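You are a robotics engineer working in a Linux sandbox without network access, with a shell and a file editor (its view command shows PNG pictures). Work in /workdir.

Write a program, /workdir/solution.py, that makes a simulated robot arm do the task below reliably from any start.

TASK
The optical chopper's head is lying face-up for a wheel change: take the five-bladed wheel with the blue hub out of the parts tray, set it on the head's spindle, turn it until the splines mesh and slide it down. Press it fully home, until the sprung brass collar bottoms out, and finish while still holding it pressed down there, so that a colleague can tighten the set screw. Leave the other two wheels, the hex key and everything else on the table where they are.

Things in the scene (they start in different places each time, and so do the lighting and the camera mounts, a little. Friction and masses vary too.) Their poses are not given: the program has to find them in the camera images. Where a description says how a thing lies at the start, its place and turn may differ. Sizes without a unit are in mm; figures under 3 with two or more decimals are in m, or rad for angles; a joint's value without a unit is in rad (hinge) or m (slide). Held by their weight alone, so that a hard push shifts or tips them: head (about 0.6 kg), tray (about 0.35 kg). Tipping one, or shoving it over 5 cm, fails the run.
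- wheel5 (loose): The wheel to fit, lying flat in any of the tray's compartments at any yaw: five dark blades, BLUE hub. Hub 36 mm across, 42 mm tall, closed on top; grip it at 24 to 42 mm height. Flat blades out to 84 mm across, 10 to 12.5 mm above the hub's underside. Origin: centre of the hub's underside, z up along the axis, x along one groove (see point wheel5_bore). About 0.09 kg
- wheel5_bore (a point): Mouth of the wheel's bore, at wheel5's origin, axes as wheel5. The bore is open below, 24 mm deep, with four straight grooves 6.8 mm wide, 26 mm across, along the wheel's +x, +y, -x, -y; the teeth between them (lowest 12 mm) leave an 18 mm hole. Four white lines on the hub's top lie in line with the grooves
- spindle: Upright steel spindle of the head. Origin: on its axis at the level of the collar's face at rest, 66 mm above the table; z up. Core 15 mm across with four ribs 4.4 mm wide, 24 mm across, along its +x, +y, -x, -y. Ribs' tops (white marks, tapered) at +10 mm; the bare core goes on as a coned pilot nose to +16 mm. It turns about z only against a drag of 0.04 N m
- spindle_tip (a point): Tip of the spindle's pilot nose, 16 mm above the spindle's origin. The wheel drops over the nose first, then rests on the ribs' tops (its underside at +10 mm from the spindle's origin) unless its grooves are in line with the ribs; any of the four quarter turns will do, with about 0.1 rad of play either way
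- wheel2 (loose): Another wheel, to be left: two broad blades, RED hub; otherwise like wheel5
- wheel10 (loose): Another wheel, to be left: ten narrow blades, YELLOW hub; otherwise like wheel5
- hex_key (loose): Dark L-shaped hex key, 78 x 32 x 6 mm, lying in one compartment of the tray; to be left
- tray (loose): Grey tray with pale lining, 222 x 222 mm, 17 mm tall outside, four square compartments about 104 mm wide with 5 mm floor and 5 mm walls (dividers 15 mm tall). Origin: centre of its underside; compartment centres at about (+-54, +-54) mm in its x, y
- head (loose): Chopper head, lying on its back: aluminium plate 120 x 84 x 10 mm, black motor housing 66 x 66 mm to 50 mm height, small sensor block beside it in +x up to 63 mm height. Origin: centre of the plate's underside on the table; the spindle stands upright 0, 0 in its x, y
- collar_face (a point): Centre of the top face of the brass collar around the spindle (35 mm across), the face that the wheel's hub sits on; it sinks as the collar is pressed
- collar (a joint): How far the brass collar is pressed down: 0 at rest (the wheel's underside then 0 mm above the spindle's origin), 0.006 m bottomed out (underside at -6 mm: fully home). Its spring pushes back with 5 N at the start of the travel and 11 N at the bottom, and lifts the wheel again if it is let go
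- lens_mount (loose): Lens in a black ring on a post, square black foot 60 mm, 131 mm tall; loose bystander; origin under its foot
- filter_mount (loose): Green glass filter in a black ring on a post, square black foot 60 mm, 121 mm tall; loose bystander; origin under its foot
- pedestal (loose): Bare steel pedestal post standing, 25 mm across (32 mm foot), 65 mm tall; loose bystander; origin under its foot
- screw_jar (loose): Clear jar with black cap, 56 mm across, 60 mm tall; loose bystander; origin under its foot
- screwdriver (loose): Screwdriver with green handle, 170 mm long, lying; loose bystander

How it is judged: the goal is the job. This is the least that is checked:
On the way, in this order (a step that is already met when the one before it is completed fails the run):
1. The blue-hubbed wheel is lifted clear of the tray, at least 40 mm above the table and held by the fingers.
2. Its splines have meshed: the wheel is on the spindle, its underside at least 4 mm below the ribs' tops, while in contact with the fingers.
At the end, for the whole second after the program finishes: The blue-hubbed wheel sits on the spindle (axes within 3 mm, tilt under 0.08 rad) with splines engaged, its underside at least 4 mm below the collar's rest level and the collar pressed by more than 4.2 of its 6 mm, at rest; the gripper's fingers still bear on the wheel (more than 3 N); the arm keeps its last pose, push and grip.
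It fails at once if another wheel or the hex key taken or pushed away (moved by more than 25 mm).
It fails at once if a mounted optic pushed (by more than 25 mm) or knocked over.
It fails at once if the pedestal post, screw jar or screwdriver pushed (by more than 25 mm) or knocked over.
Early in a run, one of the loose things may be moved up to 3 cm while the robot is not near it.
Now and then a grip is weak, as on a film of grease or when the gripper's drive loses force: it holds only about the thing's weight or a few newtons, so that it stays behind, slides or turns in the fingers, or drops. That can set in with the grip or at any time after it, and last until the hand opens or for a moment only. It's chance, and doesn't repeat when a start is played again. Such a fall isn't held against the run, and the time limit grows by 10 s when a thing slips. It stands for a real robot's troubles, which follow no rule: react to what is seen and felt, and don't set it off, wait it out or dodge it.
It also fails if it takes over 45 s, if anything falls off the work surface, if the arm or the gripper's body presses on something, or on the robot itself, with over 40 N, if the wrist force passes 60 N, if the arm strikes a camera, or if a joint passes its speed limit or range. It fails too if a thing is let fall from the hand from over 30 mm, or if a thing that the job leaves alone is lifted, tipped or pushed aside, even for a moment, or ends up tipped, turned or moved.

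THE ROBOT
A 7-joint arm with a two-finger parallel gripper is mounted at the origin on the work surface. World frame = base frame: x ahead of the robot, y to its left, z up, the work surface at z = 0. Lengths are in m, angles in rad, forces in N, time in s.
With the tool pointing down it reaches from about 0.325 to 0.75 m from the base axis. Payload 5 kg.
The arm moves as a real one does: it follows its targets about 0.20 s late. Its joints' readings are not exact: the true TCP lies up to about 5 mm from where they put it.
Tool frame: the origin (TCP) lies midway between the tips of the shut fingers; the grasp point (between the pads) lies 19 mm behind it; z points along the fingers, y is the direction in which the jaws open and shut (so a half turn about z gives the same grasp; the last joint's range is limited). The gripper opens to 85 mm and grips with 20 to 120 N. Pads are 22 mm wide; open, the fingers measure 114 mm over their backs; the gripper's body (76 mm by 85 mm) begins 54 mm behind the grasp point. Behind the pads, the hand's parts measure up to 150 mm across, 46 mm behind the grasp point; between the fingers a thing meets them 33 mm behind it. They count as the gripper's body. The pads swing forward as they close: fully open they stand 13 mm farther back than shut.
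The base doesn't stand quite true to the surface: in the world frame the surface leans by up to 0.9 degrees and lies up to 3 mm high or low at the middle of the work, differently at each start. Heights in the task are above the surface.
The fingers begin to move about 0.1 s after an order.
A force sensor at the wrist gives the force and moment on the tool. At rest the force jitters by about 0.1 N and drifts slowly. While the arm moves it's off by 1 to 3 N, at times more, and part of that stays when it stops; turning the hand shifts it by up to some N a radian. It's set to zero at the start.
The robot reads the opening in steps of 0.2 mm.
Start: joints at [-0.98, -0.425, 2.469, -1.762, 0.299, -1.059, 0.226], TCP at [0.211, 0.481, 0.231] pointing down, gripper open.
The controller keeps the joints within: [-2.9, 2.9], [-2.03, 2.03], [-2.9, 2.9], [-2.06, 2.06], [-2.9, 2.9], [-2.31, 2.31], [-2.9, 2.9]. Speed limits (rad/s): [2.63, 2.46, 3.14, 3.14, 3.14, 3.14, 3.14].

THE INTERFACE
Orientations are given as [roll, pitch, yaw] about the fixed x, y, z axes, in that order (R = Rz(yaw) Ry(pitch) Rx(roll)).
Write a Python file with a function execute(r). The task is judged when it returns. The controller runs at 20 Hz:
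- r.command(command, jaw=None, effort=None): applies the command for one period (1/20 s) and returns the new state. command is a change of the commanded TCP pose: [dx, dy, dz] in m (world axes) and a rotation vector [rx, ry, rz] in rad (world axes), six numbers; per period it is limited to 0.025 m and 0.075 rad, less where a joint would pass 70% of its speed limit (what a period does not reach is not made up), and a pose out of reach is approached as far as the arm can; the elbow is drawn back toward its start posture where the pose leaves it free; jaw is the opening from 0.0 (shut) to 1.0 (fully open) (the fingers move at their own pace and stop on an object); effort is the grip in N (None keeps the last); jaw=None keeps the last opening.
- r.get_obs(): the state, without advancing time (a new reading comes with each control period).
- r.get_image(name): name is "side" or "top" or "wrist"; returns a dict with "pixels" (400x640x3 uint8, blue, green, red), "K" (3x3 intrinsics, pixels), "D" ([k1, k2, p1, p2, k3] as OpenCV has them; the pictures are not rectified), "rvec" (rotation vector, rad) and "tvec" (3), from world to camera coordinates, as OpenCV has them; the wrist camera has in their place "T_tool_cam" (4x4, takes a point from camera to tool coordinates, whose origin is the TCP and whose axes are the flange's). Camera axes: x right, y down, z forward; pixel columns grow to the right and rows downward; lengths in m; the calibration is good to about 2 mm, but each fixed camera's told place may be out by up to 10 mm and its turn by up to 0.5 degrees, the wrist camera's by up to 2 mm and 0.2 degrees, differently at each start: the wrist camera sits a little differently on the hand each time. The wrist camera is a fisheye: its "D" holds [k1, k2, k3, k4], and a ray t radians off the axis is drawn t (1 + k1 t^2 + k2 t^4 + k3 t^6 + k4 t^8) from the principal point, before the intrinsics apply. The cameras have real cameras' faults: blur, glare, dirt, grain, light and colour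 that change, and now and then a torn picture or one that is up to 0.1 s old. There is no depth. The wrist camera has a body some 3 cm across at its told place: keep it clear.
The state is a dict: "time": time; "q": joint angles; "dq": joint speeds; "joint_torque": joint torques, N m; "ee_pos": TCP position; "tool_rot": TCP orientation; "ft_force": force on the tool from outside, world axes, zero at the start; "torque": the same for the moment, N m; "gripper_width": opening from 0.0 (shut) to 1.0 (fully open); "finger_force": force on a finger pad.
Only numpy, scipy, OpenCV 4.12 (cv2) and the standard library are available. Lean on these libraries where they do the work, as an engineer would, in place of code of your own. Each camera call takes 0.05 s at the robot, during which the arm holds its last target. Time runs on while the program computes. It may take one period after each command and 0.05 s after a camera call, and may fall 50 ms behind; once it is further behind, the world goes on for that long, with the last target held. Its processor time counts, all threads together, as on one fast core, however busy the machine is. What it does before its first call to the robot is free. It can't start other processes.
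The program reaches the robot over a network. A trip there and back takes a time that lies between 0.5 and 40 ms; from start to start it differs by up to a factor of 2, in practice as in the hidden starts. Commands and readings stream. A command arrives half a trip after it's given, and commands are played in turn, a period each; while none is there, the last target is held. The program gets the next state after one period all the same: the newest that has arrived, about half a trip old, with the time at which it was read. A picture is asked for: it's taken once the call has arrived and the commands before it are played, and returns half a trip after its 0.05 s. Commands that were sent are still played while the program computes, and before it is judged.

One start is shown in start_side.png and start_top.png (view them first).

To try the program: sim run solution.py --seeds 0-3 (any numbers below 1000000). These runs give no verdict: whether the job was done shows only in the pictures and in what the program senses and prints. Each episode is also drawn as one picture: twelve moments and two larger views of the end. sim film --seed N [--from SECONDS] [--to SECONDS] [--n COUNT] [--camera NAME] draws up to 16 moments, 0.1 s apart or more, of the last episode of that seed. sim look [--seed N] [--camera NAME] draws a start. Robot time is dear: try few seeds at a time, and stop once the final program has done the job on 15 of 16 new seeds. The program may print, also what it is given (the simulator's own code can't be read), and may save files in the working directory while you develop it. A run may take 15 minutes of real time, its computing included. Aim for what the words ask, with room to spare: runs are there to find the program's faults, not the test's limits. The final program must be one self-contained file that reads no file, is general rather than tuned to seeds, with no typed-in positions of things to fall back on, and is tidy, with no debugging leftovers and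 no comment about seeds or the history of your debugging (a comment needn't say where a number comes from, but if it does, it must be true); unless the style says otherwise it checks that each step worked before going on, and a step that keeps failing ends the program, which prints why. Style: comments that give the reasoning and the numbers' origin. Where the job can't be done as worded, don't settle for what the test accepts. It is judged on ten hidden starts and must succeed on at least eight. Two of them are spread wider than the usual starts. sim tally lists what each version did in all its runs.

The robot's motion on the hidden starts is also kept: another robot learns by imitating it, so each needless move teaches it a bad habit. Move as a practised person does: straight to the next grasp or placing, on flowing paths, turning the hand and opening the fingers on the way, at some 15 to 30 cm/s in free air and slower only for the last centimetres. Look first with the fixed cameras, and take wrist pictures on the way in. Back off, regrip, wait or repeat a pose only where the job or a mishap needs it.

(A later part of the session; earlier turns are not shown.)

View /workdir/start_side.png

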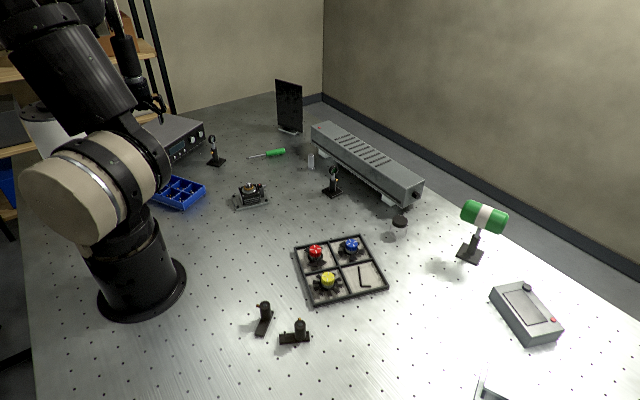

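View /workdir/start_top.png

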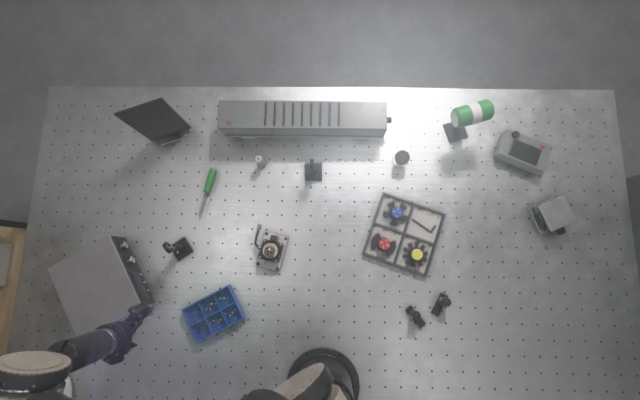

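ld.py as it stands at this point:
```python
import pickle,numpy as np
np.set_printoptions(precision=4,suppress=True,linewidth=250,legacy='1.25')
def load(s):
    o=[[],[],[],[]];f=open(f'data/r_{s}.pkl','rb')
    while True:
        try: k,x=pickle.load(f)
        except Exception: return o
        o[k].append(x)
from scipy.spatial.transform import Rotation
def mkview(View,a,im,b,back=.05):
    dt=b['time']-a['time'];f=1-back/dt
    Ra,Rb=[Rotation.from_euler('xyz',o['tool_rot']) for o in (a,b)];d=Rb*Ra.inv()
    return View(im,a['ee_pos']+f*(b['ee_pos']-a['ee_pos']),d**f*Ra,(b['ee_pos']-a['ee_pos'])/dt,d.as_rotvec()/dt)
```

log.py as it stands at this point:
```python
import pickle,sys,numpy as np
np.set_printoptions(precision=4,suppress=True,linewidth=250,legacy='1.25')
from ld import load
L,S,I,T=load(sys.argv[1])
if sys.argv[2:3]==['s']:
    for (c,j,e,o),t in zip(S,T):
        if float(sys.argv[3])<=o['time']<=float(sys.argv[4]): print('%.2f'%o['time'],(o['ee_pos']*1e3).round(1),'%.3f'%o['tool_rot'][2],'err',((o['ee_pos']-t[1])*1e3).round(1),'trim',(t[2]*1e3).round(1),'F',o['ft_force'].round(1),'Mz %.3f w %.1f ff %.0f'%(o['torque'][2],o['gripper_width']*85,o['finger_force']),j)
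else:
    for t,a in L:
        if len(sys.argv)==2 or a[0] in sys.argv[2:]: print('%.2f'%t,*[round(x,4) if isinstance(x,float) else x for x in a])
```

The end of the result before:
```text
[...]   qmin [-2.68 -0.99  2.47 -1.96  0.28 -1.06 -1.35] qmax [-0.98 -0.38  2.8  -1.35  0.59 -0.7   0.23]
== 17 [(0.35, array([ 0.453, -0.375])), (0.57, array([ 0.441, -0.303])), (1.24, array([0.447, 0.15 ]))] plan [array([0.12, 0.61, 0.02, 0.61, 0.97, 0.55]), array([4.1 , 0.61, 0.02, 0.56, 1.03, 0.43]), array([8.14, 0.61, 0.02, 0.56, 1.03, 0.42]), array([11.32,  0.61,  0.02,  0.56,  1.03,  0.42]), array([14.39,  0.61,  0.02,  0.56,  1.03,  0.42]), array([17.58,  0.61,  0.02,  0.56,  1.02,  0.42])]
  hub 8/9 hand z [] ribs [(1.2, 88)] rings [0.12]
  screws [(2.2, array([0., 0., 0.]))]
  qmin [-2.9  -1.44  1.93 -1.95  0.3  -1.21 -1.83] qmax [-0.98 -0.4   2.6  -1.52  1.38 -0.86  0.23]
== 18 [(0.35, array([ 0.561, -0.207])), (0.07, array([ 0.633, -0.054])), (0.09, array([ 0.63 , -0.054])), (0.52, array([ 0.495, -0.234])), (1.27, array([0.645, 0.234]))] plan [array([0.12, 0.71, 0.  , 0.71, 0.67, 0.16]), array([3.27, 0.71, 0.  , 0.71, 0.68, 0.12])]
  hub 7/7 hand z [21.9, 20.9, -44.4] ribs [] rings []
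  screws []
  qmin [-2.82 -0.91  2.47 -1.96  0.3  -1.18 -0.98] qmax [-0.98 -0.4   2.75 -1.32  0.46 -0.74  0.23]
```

```bash
cd /workdir; python3 - <<'E'
from ld import *
for s,a,b in ((17,3.5,8),(0,4,7)):
  L,S,I,T=load(s)
  for (c,j,e,o),t in list(zip(S,T))[::3]:
    if a<o['time']<b: print('%.2f'%o['time'],(np.array(c)*1e3).round(1),((o['ee_pos']-t[1])*1e3).round(1),o['tool_rot'].round(3),o['q'].round(3),(t[2]*1e3).round(1),j)
  print()
E
python3 log.py 16 FEEL | awk 'NR>20 && NR%2==0'; python3 log.py 16 s 12.1 14
```

View /workdir/pics/film_21_18.png

```text
3.52 [ -2.6 -12.9  -0.3  -0.2   0.2  -6.1] [ 9.6 54.7  1.8] [-3.142  0.022  0.681] [-2.606 -0.567  2.583 -1.814  0.361 -0.883 -0.87 ] [ 0.2 -2.2  0.4 -0.3 -1.6 -2.5] 0.75
3.67 [ -2.6 -11.8  -0.2  -0.1   0.2  -5. ] [10.4 51.7  1.3] [3.142 0.023 0.66 ] [-2.7   -0.59   2.593 -1.779  0.361 -0.895 -0.926] [ 0.1 -2.2  0.5 -0.4 -1.7 -2.5] 0.75
3.82 [ -4.2 -18.1  -0.7  -0.3   0.2  -6.4] [11.8 54.7  1.4] [-3.141  0.023  0.642] [-2.789 -0.614  2.599 -1.739  0.367 -0.911 -0.984] [-0.  -2.1  0.5 -0.5 -1.8 -2.6] 0.75
4.03 [ -2.3 -10.  -12.   -0.5   0.5  -2.6] [ 8.4 40.6 22.4] [-3.139  0.016  0.621] [-2.876 -0.679  2.539 -1.673  0.442 -0.944 -1.123] [-0.2 -1.8  0.8  0.7 -2.8 -3.2] 0.75
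4.25 [  1.8  -5.  -13.   -0.4   0.5   1.4] [-5.3 23.4 37.2] [-3.137  0.02   0.603] [-2.898 -0.846  2.358 -1.609  0.666 -0.991 -1.359] [-0.5 -1.5  1.6  3.5 -5.5 -5.8] 0.75
4.46 [  1.4  -1.6 -10.8  -0.3  -1.4   1.8] [-11.2  12.6  37.2] [-3.13   0.036  0.594] [-2.9   -1.086  2.137 -1.544  0.96  -1.101 -1.59 ] [ -1.9  -0.3   2.4   6.1  -3.4 -10.1] 0.75
4.67 [ 1.4 -0.5 -7.9  2.  -3.3  1.2] [-12.4   5.9  27.6] [-3.137  0.059  0.6  ] [-2.9   -1.287  1.981 -1.518  1.18  -1.19  -1.73 ] [ -5.3   0.7   3.9   3.2   4.8 -14.5] 0.75
4.89 [ 0.3 -1.4 -5.5  0.9 -0.8 -0.5] [-2.7 10.9 23.3] [3.138 0.036 0.612] [-2.9   -1.351  1.95  -1.517  1.279 -1.202 -1.786] [ -7.3   3.1   4.8  -0.7  10.6 -14.2] 0.75
5.11 [-0.2 -1.4 -3.   0.9  0.8 -0.6] [ 1.2 12.9 16.3] [3.132 0.026 0.613] [-2.9   -1.393  1.937 -1.521  1.338 -1.204 -1.814] [ -6.8   6.8   7.1  -3.1   8.7 -12.3] 0.75
5.33 [-0.  -1.3 -0.4  1.1  0.3 -0.4] [ 0.7 13.4  6.3] [3.131 0.029 0.612] [-2.9   -1.424  1.931 -1.523  1.37  -1.205 -1.827] [ -6.6  10.8   8.6  -6.2   7.4 -11. ] None
5.47 [-0.  -1.2 -0.3  1.   0.3 -0.2] [ 0.5 13.4  3.8] [3.13  0.028 0.611] [-2.9   -1.431  1.929 -1.525  1.379 -1.205 -1.83 ] [ -6.6  14.5   9.5  -9.3   6.6 -10.1] None
5.62 [-0.1 -1.2 -0.3  1.   0.5 -0.2] [ 0.9 13.4  3.4] [3.129 0.027 0.61 ] [-2.9   -1.432  1.928 -1.525  1.382 -1.205 -1.831] [ -6.4  18.2  10.5 -12.4   5.2  -9.5] None
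5.78 [-0.  -1.2 -0.2  1.1  0.4 -0.1] [ 0.3 13.3  2.4] [3.13  0.028 0.609] [-2.9   -1.435  1.928 -1.526  1.384 -1.205 -1.832] [ -6.2  21.9  11.3 -15.5   3.7  -9.1] None
5.92 [ 0.1 -1.2 -0.1  1.1  0.1 -0.1] [-0.7 13.1  1.2] [3.131 0.031 0.609] [-2.9   -1.438  1.928 -1.526  1.384 -1.205 -1.832] [ -6.3  25.6  11.7 -18.9   3.2  -8.8] None
6.08 [ 0.1 -1.2 -0.   1.2 -0.  -0.1] [-1.2 13.   0.7] [3.131 0.032 0.609] [-2.9   -1.439  1.928 -1.526  1.384 -1.205 -1.832] [ -6.7  29.2  11.8 -22.4   3.2  -8.6] None
6.22 [ 0.1 -1.2 -0.1  1.2 -0.  -0.1] [-1.3 12.9  0.7] [3.131 0.032 0.609] [-2.9   -1.439  1.928 -1.526  1.384 -1.205 -1.832] [ -7.   32.8  12.  -25.9   3.3  -8.3] None
6.38 [ 0.1 -1.2 -0.1  1.2  0.  -0.1] [-1.2 12.8  0.7] [3.131 0.033 0.608] [-2.9   -1.439  1.928 -1.526  1.384 -1.205 -1.831] [ -7.4  36.3  12.2 -29.5   3.3  -8.1] None
6.53 [ 0.1 -1.2 -0.1  1.2  0.  -0. ] [-1.2 12.7  0.7] [3.131 0.033 0.608] [-2.9   -1.439  1.928 -1.526  1.384 -1.205 -1.831] [ -7.7  39.8  12.4 -33.1   3.3  -8. ] None
6.67 [ 0.1 -1.2 -0.1  1.2  0.  -0. ] [-1.  12.8  0.8] [3.13  0.032 0.608] [-2.899 -1.439  1.928 -1.526  1.384 -1.205 -1.831] [ -8.   43.4  12.6 -36.9   3.2  -7.9] None
6.83 [ 0.1 -1.2 -0.1  1.2  0.1 -0.1] [-0.7 13.1  0.9] [3.13  0.032 0.609] [-2.899 -1.439  1.928 -1.526  1.384 -1.205 -1.831] [ -8.2  47.   12.9 -40.6   3.   -7.7] None
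6.97 [ 0.1 -1.2 -0.1  1.2  0.1 -0.1] [-0.7 13.1  1. ] [3.13  0.032 0.609] [-2.899 -1.439  1.928 -1.526  1.384 -1.205 -1.831] [ -8.4  50.6  13.1 -44.2   2.8  -7.5] None
7.12 [ 0.1 -1.2 -0.1  1.2  0.1 -0. ] [-0.8 13.1  1. ] [3.13  0.032 0.608] [-2.899 -1.439  1.928 -1.527  1.384 -1.205 -1.831] [ -8.6  54.2  13.4 -47.9   2.5  -7.3] None
7.28 [ 0.1 -1.2 -0.1  1.2  0.1 -0. ] [-0.9 13.1  1. ] [3.13  0.032 0.608] [-2.899 -1.439  1.928 -1.527  1.384 -1.205 -1.831] [ -8.8  57.8  13.7 -51.6   2.3  -7.2] None
7.42 [ 0.1 -1.2 -0.1  1.2  0.1 -0. ] [-0.9 13.   1. ] [3.13  0.032 0.608] [-2.899 -1.439  1.928 -1.527  1.384 -1.205 -1.831] [ -9.1  61.5  13.9 -55.2   2.1  -7.1] None
7.58 [ 0.1 -1.2 -0.1  1.2  0.1 -0. ] [-1.  13.1  1. ] [3.13  0.032 0.608] [-2.899 -1.439  1.928 -1.527  1.384 -1.205 -1.831] [ -9.4  65.1  14.2 -58.9   1.9  -7.1] None
7.72 [ 0.1 -1.2 -0.1  1.2  0.1 -0. ] [-1. 13.  1.] [3.13  0.032 0.608] [-2.899 -1.439  1.928 -1.527  1.384 -1.205 -1.831] [ -9.6  68.7  14.5 -62.5   1.8  -7. ] 0.75
7.88 [ 0.  0.  0. -0. -0. -0.] [-1. 13.  1.] [3.13  0.032 0.608] [-2.899 -1.439  1.928 -1.527  1.384 -1.204 -1.831] [ -9.6  68.7  14.5 -62.5   1.8  -7. ] 0.75

4.20 [ -2.2  -3.8 -13.   -0.5   0.9   1. ] [ 7.1 19.5 37.1] [-3.139 -0.006  0.507] [-2.893 -0.749  2.453 -1.689  0.585 -0.917 -1.184] [-0.4 -1.2  1.3  2.8 -5.1 -4.7] 0.75
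4.42 [ -0.1  -0.8 -10.    0.3  -1.6   0.6] [-0.7  6.2 28.6] [-3.136  0.013  0.505] [-2.899 -0.927  2.322 -1.665  0.805 -0.936 -1.396] [-1.4 -1.   1.1  3.4 -3.2 -6.5] 0.75
4.64 [ 0.3 -0.1 -7.2  0.4 -1.2  0.1] [-2.2  1.  22.2] [-3.139  0.012  0.508] [-2.9   -1.056  2.236 -1.653  0.978 -0.96  -1.542] [-2.6 -0.8  0.2  2.7  1.  -6.9] 0.75
4.86 [ 0.1 -0.1 -4.5  0.4 -0.5 -0.2] [-0.9  0.4 15.6] [3.141 0.006 0.511] [-2.9   -1.146  2.183 -1.646  1.101 -0.984 -1.634] [-2.9 -0.8 -0.2  1.7  2.9 -6.2] 0.75
5.08 [ 0.  -0.1 -1.9  0.3 -0.1 -0.3] [-0.1  0.3  8.3] [3.14  0.002 0.511] [-2.9   -1.211  2.144 -1.64   1.186 -1.01  -1.69 ] [-2.9 -0.8 -0.2  1.   3.3 -5.3] 0.75
5.29 [-0.1  0.  -0.   0.2  0.1 -0.3] [0.8 0.4 1.6] [ 3.14  -0.     0.511] [-2.9   -1.251  2.116 -1.634  1.236 -1.033 -1.721] [-2.6 -0.8 -0.2  0.5  3.1 -4.4] 0.0
5.44 [ 0.  0.  0. -0.  0.  0.] [1.7 0.2 0.8] [ 3.139 -0.002  0.511] [-2.9   -1.263  2.104 -1.631  1.251 -1.043 -1.729] [-2.6 -0.8 -0.2  0.5  3.1 -4.4] 0.0
5.59 [ 0.  0.  0. -0.  0.  0.] [2.4 0.4 1. ] [ 3.139 -0.004  0.511] [-2.9   -1.264  2.101 -1.63   1.256 -1.047 -1.732] [-2.6 -0.8 -0.2  0.5  3.1 -4.4] 0.0
5.81 [-0.4 -0.1  3.3 -0.1  0.9 -0.5] [ 2.9  0.6 -4.5] [ 3.139 -0.005  0.511] [-2.9   -1.265  2.1   -1.629  1.257 -1.048 -1.732] [-2.2 -0.7 -0.   0.6  2.3 -3.9] None
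5.96 [-0.2 -0.   8.8 -0.1  0.4 -0.3] [  1.6   0.8 -23. ] [-3.142 -0.002  0.511] [-2.898 -1.263  2.094 -1.629  1.252 -1.056 -1.73 ] [-1.3 -0.5  0.3  0.8  0.6 -3. ] None
6.11 [ 0.4  1.8 13.3 -0.  -0.5 -0.2] [ -0.9  -2.8 -43.4] [-3.14   0.003  0.51 ] [-2.891 -1.245  2.069 -1.629  1.229 -1.082 -1.718] [-1.3 -0.3  0.3  1.   1.5 -2.3] None
6.33 [ 1.5  7.9 11.   0.1  0.2 -0.1] [ -1.9 -20.9 -48.1] [ 3.138 -0.003  0.509] [-2.86  -1.179  1.998 -1.623  1.17  -1.153 -1.681] [-1.3 -0.2  0.6  0.7  2.1 -1.9] None
6.47 [ 2.2 12.5  4.4  0.2  0.7  0.2] [ -6.1 -41.5 -34. ] [ 3.136 -0.004  0.506] [-2.816 -1.127  1.949 -1.627  1.121 -1.2   -1.638] [-0.3 -0.2  1.4  0.2 -0.4 -2. ] None
6.62 [ 2.5 13.4  0.   0.3  0.6  0.3] [ -7.9 -52.7 -11.1] [ 3.136 -0.006  0.505] [-2.739 -1.069  1.921 -1.654  1.073 -1.218 -1.578] [ 0.2 -0.6  1.6 -0.9 -2.  -3. ] None
6.84 [ 2.3 13.1 -0.1 -0.8  1.  -0.2] [ -7.4 -51.9   0.5] [-3.14  -0.01   0.513] [-2.595 -1.014  1.911 -1.717  1.041 -1.206 -1.488] [ 1.1 -0.4  1.9 -0.  -4.8 -3.2] None
6.99 [ 2.4 12.9 -0.1 -0.5  0.2 -0.3] [ -9.4 -54.    0.4] [-3.139 -0.004  0.51 ] [-2.502 -1.     1.906 -1.756  1.032 -1.192 -1.422] [ 2.   0.6  2.2  2.  -6.5 -1.5] None

8.74 FEEL [-0.3278  0.3117 10.0278] 0.9742 [-0.1257  0.3015 -0.0035] 71.5052
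8.84 FEEL [-0.345   0.2492  9.2563] 0.9025 [-0.1482  0.2665 -0.0462] 71.5072
8.94 FEEL [-0.2692  0.2342  8.6013] 1.0971 [-0.8984  1.5385 12.0754] 72.7691
9.04 FEEL [-0.1935  0.2196  8.0947] -1.5351 [-1.449   2.5107 21.1251] 73.675
9.14 FEEL [-0.2342  0.265   8.0982] -1.6109 [-1.8935  2.3453 16.7218] 73.3075
9.24 FEEL [-0.2068 -0.1659  8.704 ] -1.0772 [-0.56    1.3169  7.6381] 72.3816
9.34 FEEL [-0.3572 -0.5806  9.0257] -0.7788 [-0.4434  0.4122  6.514 ] 72.1068
9.44 FEEL [-0.456  -0.6003  8.9657] -0.8573 [-0.7988  1.1796  8.6373] 72.3682
9.54 FEEL [-0.4486 -0.6376  8.8959] -0.9706 [-0.6583  1.2217 11.1655] 72.6002
9.64 FEEL [-0.4136 -0.6789  8.9176] -1.0085 [-0.7686  0.7612 10.6044] 72.6025
9.74 FEEL [-0.4257 -0.6965  8.9536] -1.0234 [-1.3897  0.3099  9.0377] 72.5084
9.84 FEEL [-0.469  -0.7591  8.9848] -1.0291 [-0.3944 -0.1889  7.1087] 72.3729
9.94 FEEL [-0.506  -0.7717  8.9912] -1.0491 [-1.1916  0.699   6.9323] 72.2694
10.04 FEEL [-0.5515 -0.8102  8.9977] -1.0588 [-1.298   0.1964  4.2085] 72.1303
10.14 FEEL [-0.5684 -0.7023  9.1199] -0.9309 [-1.1962  1.2397  1.6533] 71.8485
10.24 FEEL [-0.4658 -0.4782  9.2109] -0.6805 [-2.1187 -0.1157 -0.7514] 71.6982
10.34 FEEL [-0.3256 -0.4096  9.1791] -0.4124 [-1.4995  0.3265  0.2196] 71.6767
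10.44 FEEL [-0.3832 -0.29    8.8375] -0.4546 [-1.8811  1.0418 -0.3201] 71.6715
10.54 FEEL [-0.5342  0.0624  8.6508] -0.3413 [-1.9378  0.1723  0.1365] 71.6507
10.64 FEEL [-0.6018  0.203   8.6137] -0.0783 [-1.7738  0.1005  0.3942] 71.6299
10.74 FEEL [-0.6036  0.2863  8.6009] 0.209 [-1.9799  0.17    0.5684] 71.6243
10.84 FEEL [-0.2224  0.2987  8.5085] 0.418 [-2.5878 -0.3663  1.1794] 71.5934
10.94 FEEL [-0.0795  0.4471  8.2356] 0.3056 [-2.8537  0.0916  1.4172] 71.6016
11.04 FEEL [-0.1004  0.7185  7.9677] 0.3381 [-2.8338 -0.9814  0.5584] 71.6046
11.14 FEEL [-0.322   0.5549  7.4897] 0.1596 [-2.3043  0.3217 -0.0721] 71.5876
11.24 FEEL [-0.4472 -0.0216  6.9959] -0.0348 [-1.3525  1.6661  0.5428] 71.5694
11.34 FEEL [-0.5116 -0.2886  6.6806] -0.0502 [-0.9939  1.6402 -0.3193] 71.5696
11.44 FEEL [-0.4927 -0.4166  6.5825] 0.152 [-1.6832  1.5187  0.0071] 71.5716
11.54 FEEL [-0.5212 -0.1625  6.3663] 0.2361 [-1.1551  0.8038  0.0946] 71.5691
11.64 FEEL [-0.6489  0.2622  6.0511] 0.2209 [-1.3211 -0.4269 -0.2335] 71.5479
11.74 FEEL [-0.792   0.5268  5.7046] 0.1742 [-1.3819 -0.5413  0.1913] 71.5458
11.84 FEEL [-0.8316  0.4971  5.3211] 0.0905 [-1.0728 -0.5102  0.1803] 71.5529
11.94 FEEL [-0.8526  0.3136  4.9717] 0.0409 [-1.3865  0.5096 -0.1186] 71.5448
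12.04 FEEL [-0.839   0.2618  4.6344] 1.5037 [-1.9163  0.6146  0.2245] 71.542
12.14 FEEL [-0.7249  0.2288  3.9629] 2.6326 [-2.204   0.7068  0.2338] 71.544
12.24 FEEL [-0.7574  0.2047  2.5733] 3.0429 [-2.5586  1.1416  0.8338] 11.6024
13.76 FEEL [-1.5391  0.7823 -1.6119] 0.495 [0.3652 0.0623 5.5537] 69.6014
13.86 FEEL [-1.4467  0.8855 -1.6889] 2.049 [-0.6771 -0.7972  5.6338] 69.6356
13.96 FEEL [-1.1051  1.2162 -2.227 ] 2.615 [-0.951  -2.2128  5.9903] 69.757
14.06 FEEL [-1.0408  1.3331 -3.3546] 2.3188 [-1.3982 -1.7045  7.0077] 69.8303
14.16 FEEL [-1.0663  1.2723 -4.5718] 1.6366 [-1.692  -0.1721  8.241 ] 69.9372
14.26 FEEL [-1.063   1.2248 -5.481 ] 1.037 [-1.8611  0.2098  9.1853] 70.0427
14.36 FEEL [-1.0401  1.248  -6.0222] 0.6764 [-2.7684 -0.0638  9.8818] 70.1043
14.46 FEEL [-1.0203  1.2967 -6.3236] 0.525 [-3.197  -0.6927  9.9494] 70.1392
14.56 FEEL [-0.9435  1.2704 -6.5014] 0.4972 [-2.9512 -0.9363  9.9214] 70.1865
14.66 FEEL [-0.8515  1.3282 -6.6324] 0.5163 [-2.9588 -1.3112 10.2893] 70.178
14.76 FEEL [-0.8292  1.3638 -6.7808] 0.5179 [-2.9368 -1.4182 10.4963] 70.1803
14.86 FEEL [-0.8134  1.3751 -6.9337] 0.515 [-2.9592 -1.4579 10.7336] 70.1816
14.96 FEEL [-0.7914  1.3976 -7.0778] 0.5209 [-2.8542 -1.7347 10.9138] 70.1863
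15.06 FEEL [-0.7825  1.3925 -7.2147] 0.534 [-3.0231 -1.5039 14.3635] 70.4985
15.16 FEEL [-0.7514  1.3807 -7.2847] 0.3197 [-4.0149 -0.918  20.5861] 71.1606
15.26 FEEL [-0.7329  1.3844 -7.3155] 0.2662 [-4.1424 -0.8858 23.721 ] 71.4663
15.36 FEEL [-0.7489  1.3893 -7.331 ] 0.2289 [-3.9807 -0.8887 24.2887] 71.5022
15.46 FEEL [-0.7389  1.4171 -7.3243] 0.2216 [-3.6639 -1.3809 24.6095] 71.5733
12.14 [509.8  62.3  93.9] 0.851 err [-0.2  0.3  2.6] trim [ 0.5 -0.2  0.6  0.7 -0.6 -0.6] F [-1.4  0.4 -0.7] Mz -0.042 w 33.6 ff 72 None
12.19 [509.9  62.3  93.3] 0.851 err [-0.1  0.3  2.9] trim [ 0.5 -0.2  0.6  0.7 -0.6 -0.6] F [-1.9  0.8 -0.4] Mz -0.040 w 33.6 ff 72 None
12.24 [509.8  62.2  92.5] 0.851 err [-0.2  0.3  3. ] trim [ 0.5 -0.2  0.6  0.7 -0.6 -0.6] F [-1.8  0.8 -0.1] Mz -0.038 w 35.4 ff 12 None
12.29 [509.7  62.2  91.6] 0.851 err [-0.2  0.2  3. ] trim [ 0.5 -0.2  0.6  0.7 -0.6 -0.6] F [-1.5  0.5 -0.1] Mz -0.044 w 35.6 ff 7 None
12.34 [509.7  62.1  90.7] 0.851 err [-0.3  0.1  2.1] trim [ 0.5 -0.2  0.6  0.7 -0.6 -0.6] F [-1.8  0.3  1.1] Mz -0.051 w 35.6 ff 7 0.75
12.39 [509.6  62.   89.8] 0.851 err [-0.3  0.   1.2] trim [ 0.5 -0.2  0.6  0.7 -0.6 -0.6] F [-1.9 -0.2  1.1] Mz -0.032 w 35.6 ff 6 0.75
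12.44 [509.5  61.9  89. ] 0.851 err [-0.4 -0.1  0.4] trim [ 0.5 -0.2  0.6  0.7 -0.6 -0.6] F [-1.9 -0.   0.3] Mz -0.044 w 39.1 ff 0 0.75
12.49 [509.4  61.8  88.4] 0.851 err [-0.5 -0.2 -0.2] trim [ 0.5 -0.2  0.6  0.7 -0.6 -0.6] F [-1.1 -0.3  0.5] Mz -0.037 w 46.2 ff 0 0.75
12.54 [509.4  61.7  88.1] 0.851 err [-0.6 -0.3 -0.5] trim [ 0.5 -0.2  0.6  0.7 -0.6 -0.6] F [-1.2 -0.1  0.5] Mz -0.029 w 53.6 ff 0 0.75
12.59 [509.4  61.8  88. ] 0.851 err [-0.5 -0.2 -0.6] trim [ 0.5 -0.2  0.6  0.7 -0.6 -0.6] F [-1.3 -0.   0.2] Mz -0.035 w 61.0 ff 0 0.75
12.64 [509.5  61.9  88. ] 0.851 err [-0.5 -0.1 -0.6] trim [ 0.5 -0.2  0.6  0.7 -0.6 -0.6] F [-1.4  0.1  0.1] Mz -0.042 w 63.6 ff 0 0.75
12.69 [509.5  61.9  87.9] 0.851 err [-0.4 -0.1 -0.7] trim [ 0.5 -0.2  0.6  0.7 -0.6 -0.6] F [-1.2  0.   0. ] Mz -0.043 w 63.8 ff 0 0.75
12.81 [509.4  62.2  87.9] 0.851 err [-0.5  0.2 -1.7] trim [ 0.5 -0.2  0.6  0.7 -0.6 -0.6] F [-1.2 -0.2 -0.1] Mz -0.027 w 63.8 ff 0 0.75
12.86 [509.5  62.3  88. ] 0.851 err [-0.5  0.3 -3.9] trim [ 0.4 -0.2  0.5  0.6 -0.5 -0.5] F [-1.2  0.   0.1] Mz -0.032 w 63.8 ff 0 0.75
12.91 [509.5  62.4  88.1] 0.851 err [ 1.   0.5 -3. ] trim [ 0.3 -0.1  0.4  0.5 -0.4 -0.3] F [-1.3  0.6 -0. ] Mz -0.031 w 63.8 ff 0 0.75
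13.03 [509.2  61.9  89.3] 0.850 err [ 0.7 -0.   0.1] trim [ 0.3 -0.1  0.3  0.5 -0.4 -0.3] F [-1.9 -0.6 -0.3] Mz -0.044 w 63.8 ff 0 0.75
13.07 [509.   61.7  89.9] 0.850 err [ 0.5 -0.2  1.4] trim [ 0.3 -0.1  0.2  0.5 -0.3 -0.5] F [-1.4 -0.2 -0.4] Mz -0.032 w 63.8 ff 0 0.75
13.12 [508.8  61.9  90.2] 0.850 err [ 0.2 -0.1  1.9] trim [ 0.3 -0.1  0.1  0.5 -0.4 -0.6] F [-1.6  0.1 -0.2] Mz -0.024 w 63.8 ff 0 0.75
13.24 [508.8  62.1  89.8] 0.850 err [0.  0.1 1.6] trim [ 0.3 -0.2  0.1  0.6 -0.4 -0.8] F [-0.8  0.2  0.2] Mz -0.035 w 63.8 ff 0 None
13.29 [508.7  62.3  89.3] 0.851 err [-0.1  0.3  1.1] trim [ 0.3 -0.1  0.2  0.7 -0.5 -0.8] F [-1.1  0.  -0.2] Mz -0.023 w 63.8 ff 0 0.0
13.34 [508.5  62.4  88.9] 0.852 err [-0.2  0.4  0.6] trim [ 0.3 -0.1  0.2  0.7 -0.5 -0.8] F [-1.3 -0.2  0.1] Mz -0.028 w 63.8 ff 0 0.0
13.39 [508.4  62.3  88.5] 0.853 err [-0.4  0.3  0.2] trim [ 0.3 -0.1  0.2  0.7 -0.5 -0.8] F [-1.2  0.  -0.2] Mz -0.029 w 60.3 ff 0 0.0
13.44 [508.3  62.3  88.2] 0.853 err [-0.5  0.3 -0.1] trim [ 0.3 -0.1  0.2  0.7 -0.5 -0.8] F [-0.5  0.3  0.2] Mz -0.020 w 53.1 ff 0 0.0
13.49 [508.3  62.2  88. ] 0.853 err [-0.5  0.2 -0.2] trim [ 0.3 -0.1  0.2  0.7 -0.5 -0.8] F [-0.6 -0.1  0.3] Mz -0.015 w 45.7 ff 0 0.0
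13.54 [508.2  62.1  87.9] 0.852 err [-0.5  0.1 -0.3] trim [ 0.3 -0.1  0.2  0.7 -0.5 -0.8] F [-0.4 -0.1  0.2] Mz -0.013 w 38.2 ff 0 0.0
13.59 [508.3  62.   87.9] 0.852 err [-0.5 -0.  -0.3] trim [ 0.3 -0.1  0.2  0.7 -0.5 -0.8] F [-0.7  0.8  4.5] Mz -0.014 w 34.9 ff 28 0.0
13.64 [508.3  61.9  87.9] 0.852 err [-0.5 -0.1 -0.4] trim [ 0.3 -0.1  0.2  0.7 -0.5 -0.8] F [-0.6  0.6  4.5] Mz -0.026 w 34.9 ff 28 0.0
13.76 [508.3  61.9  87.9] 0.852 err [-0.5 -0.1  0.5] trim [ 0.3 -0.1  0.2  0.7 -0.5 -0.8] F [-0.4  0.3  4.8] Mz -0.026 w 33.6 ff 70 None
13.81 [508.3  61.9  87.8] 0.852 err [-0.5 -0.1  1.4] trim [ 0.3 -0.1  0.2  0.7 -0.5 -0.8] F [-1.  -0.2  4.7] Mz -0.023 w 33.6 ff 70 None
13.86 [508.4  62.   87.8] 0.852 err [-0.4 -0.   2. ] trim [ 0.3 -0.1  0.2  0.7 -0.5 -0.8] F [-1.5 -0.6  4.9] Mz -0.012 w 33.6 ff 70 None
13.91 [508.6  62.1  87.6] 0.852 err [-0.2  0.1  2.5] trim [ 0.3 -0.1  0.2  0.7 -0.5 -0.8] F [-1.8 -1.7  5.4] Mz -0.033 w 33.6 ff 70 None
13.96 [508.7  62.3  87.2] 0.852 err [-0.1  0.3  2.6] trim [ 0.3 -0.1  0.2  0.7 -0.5 -0.8] F [-1.7 -2.   5.3] Mz -0.026 w 33.6 ff 70 None
```

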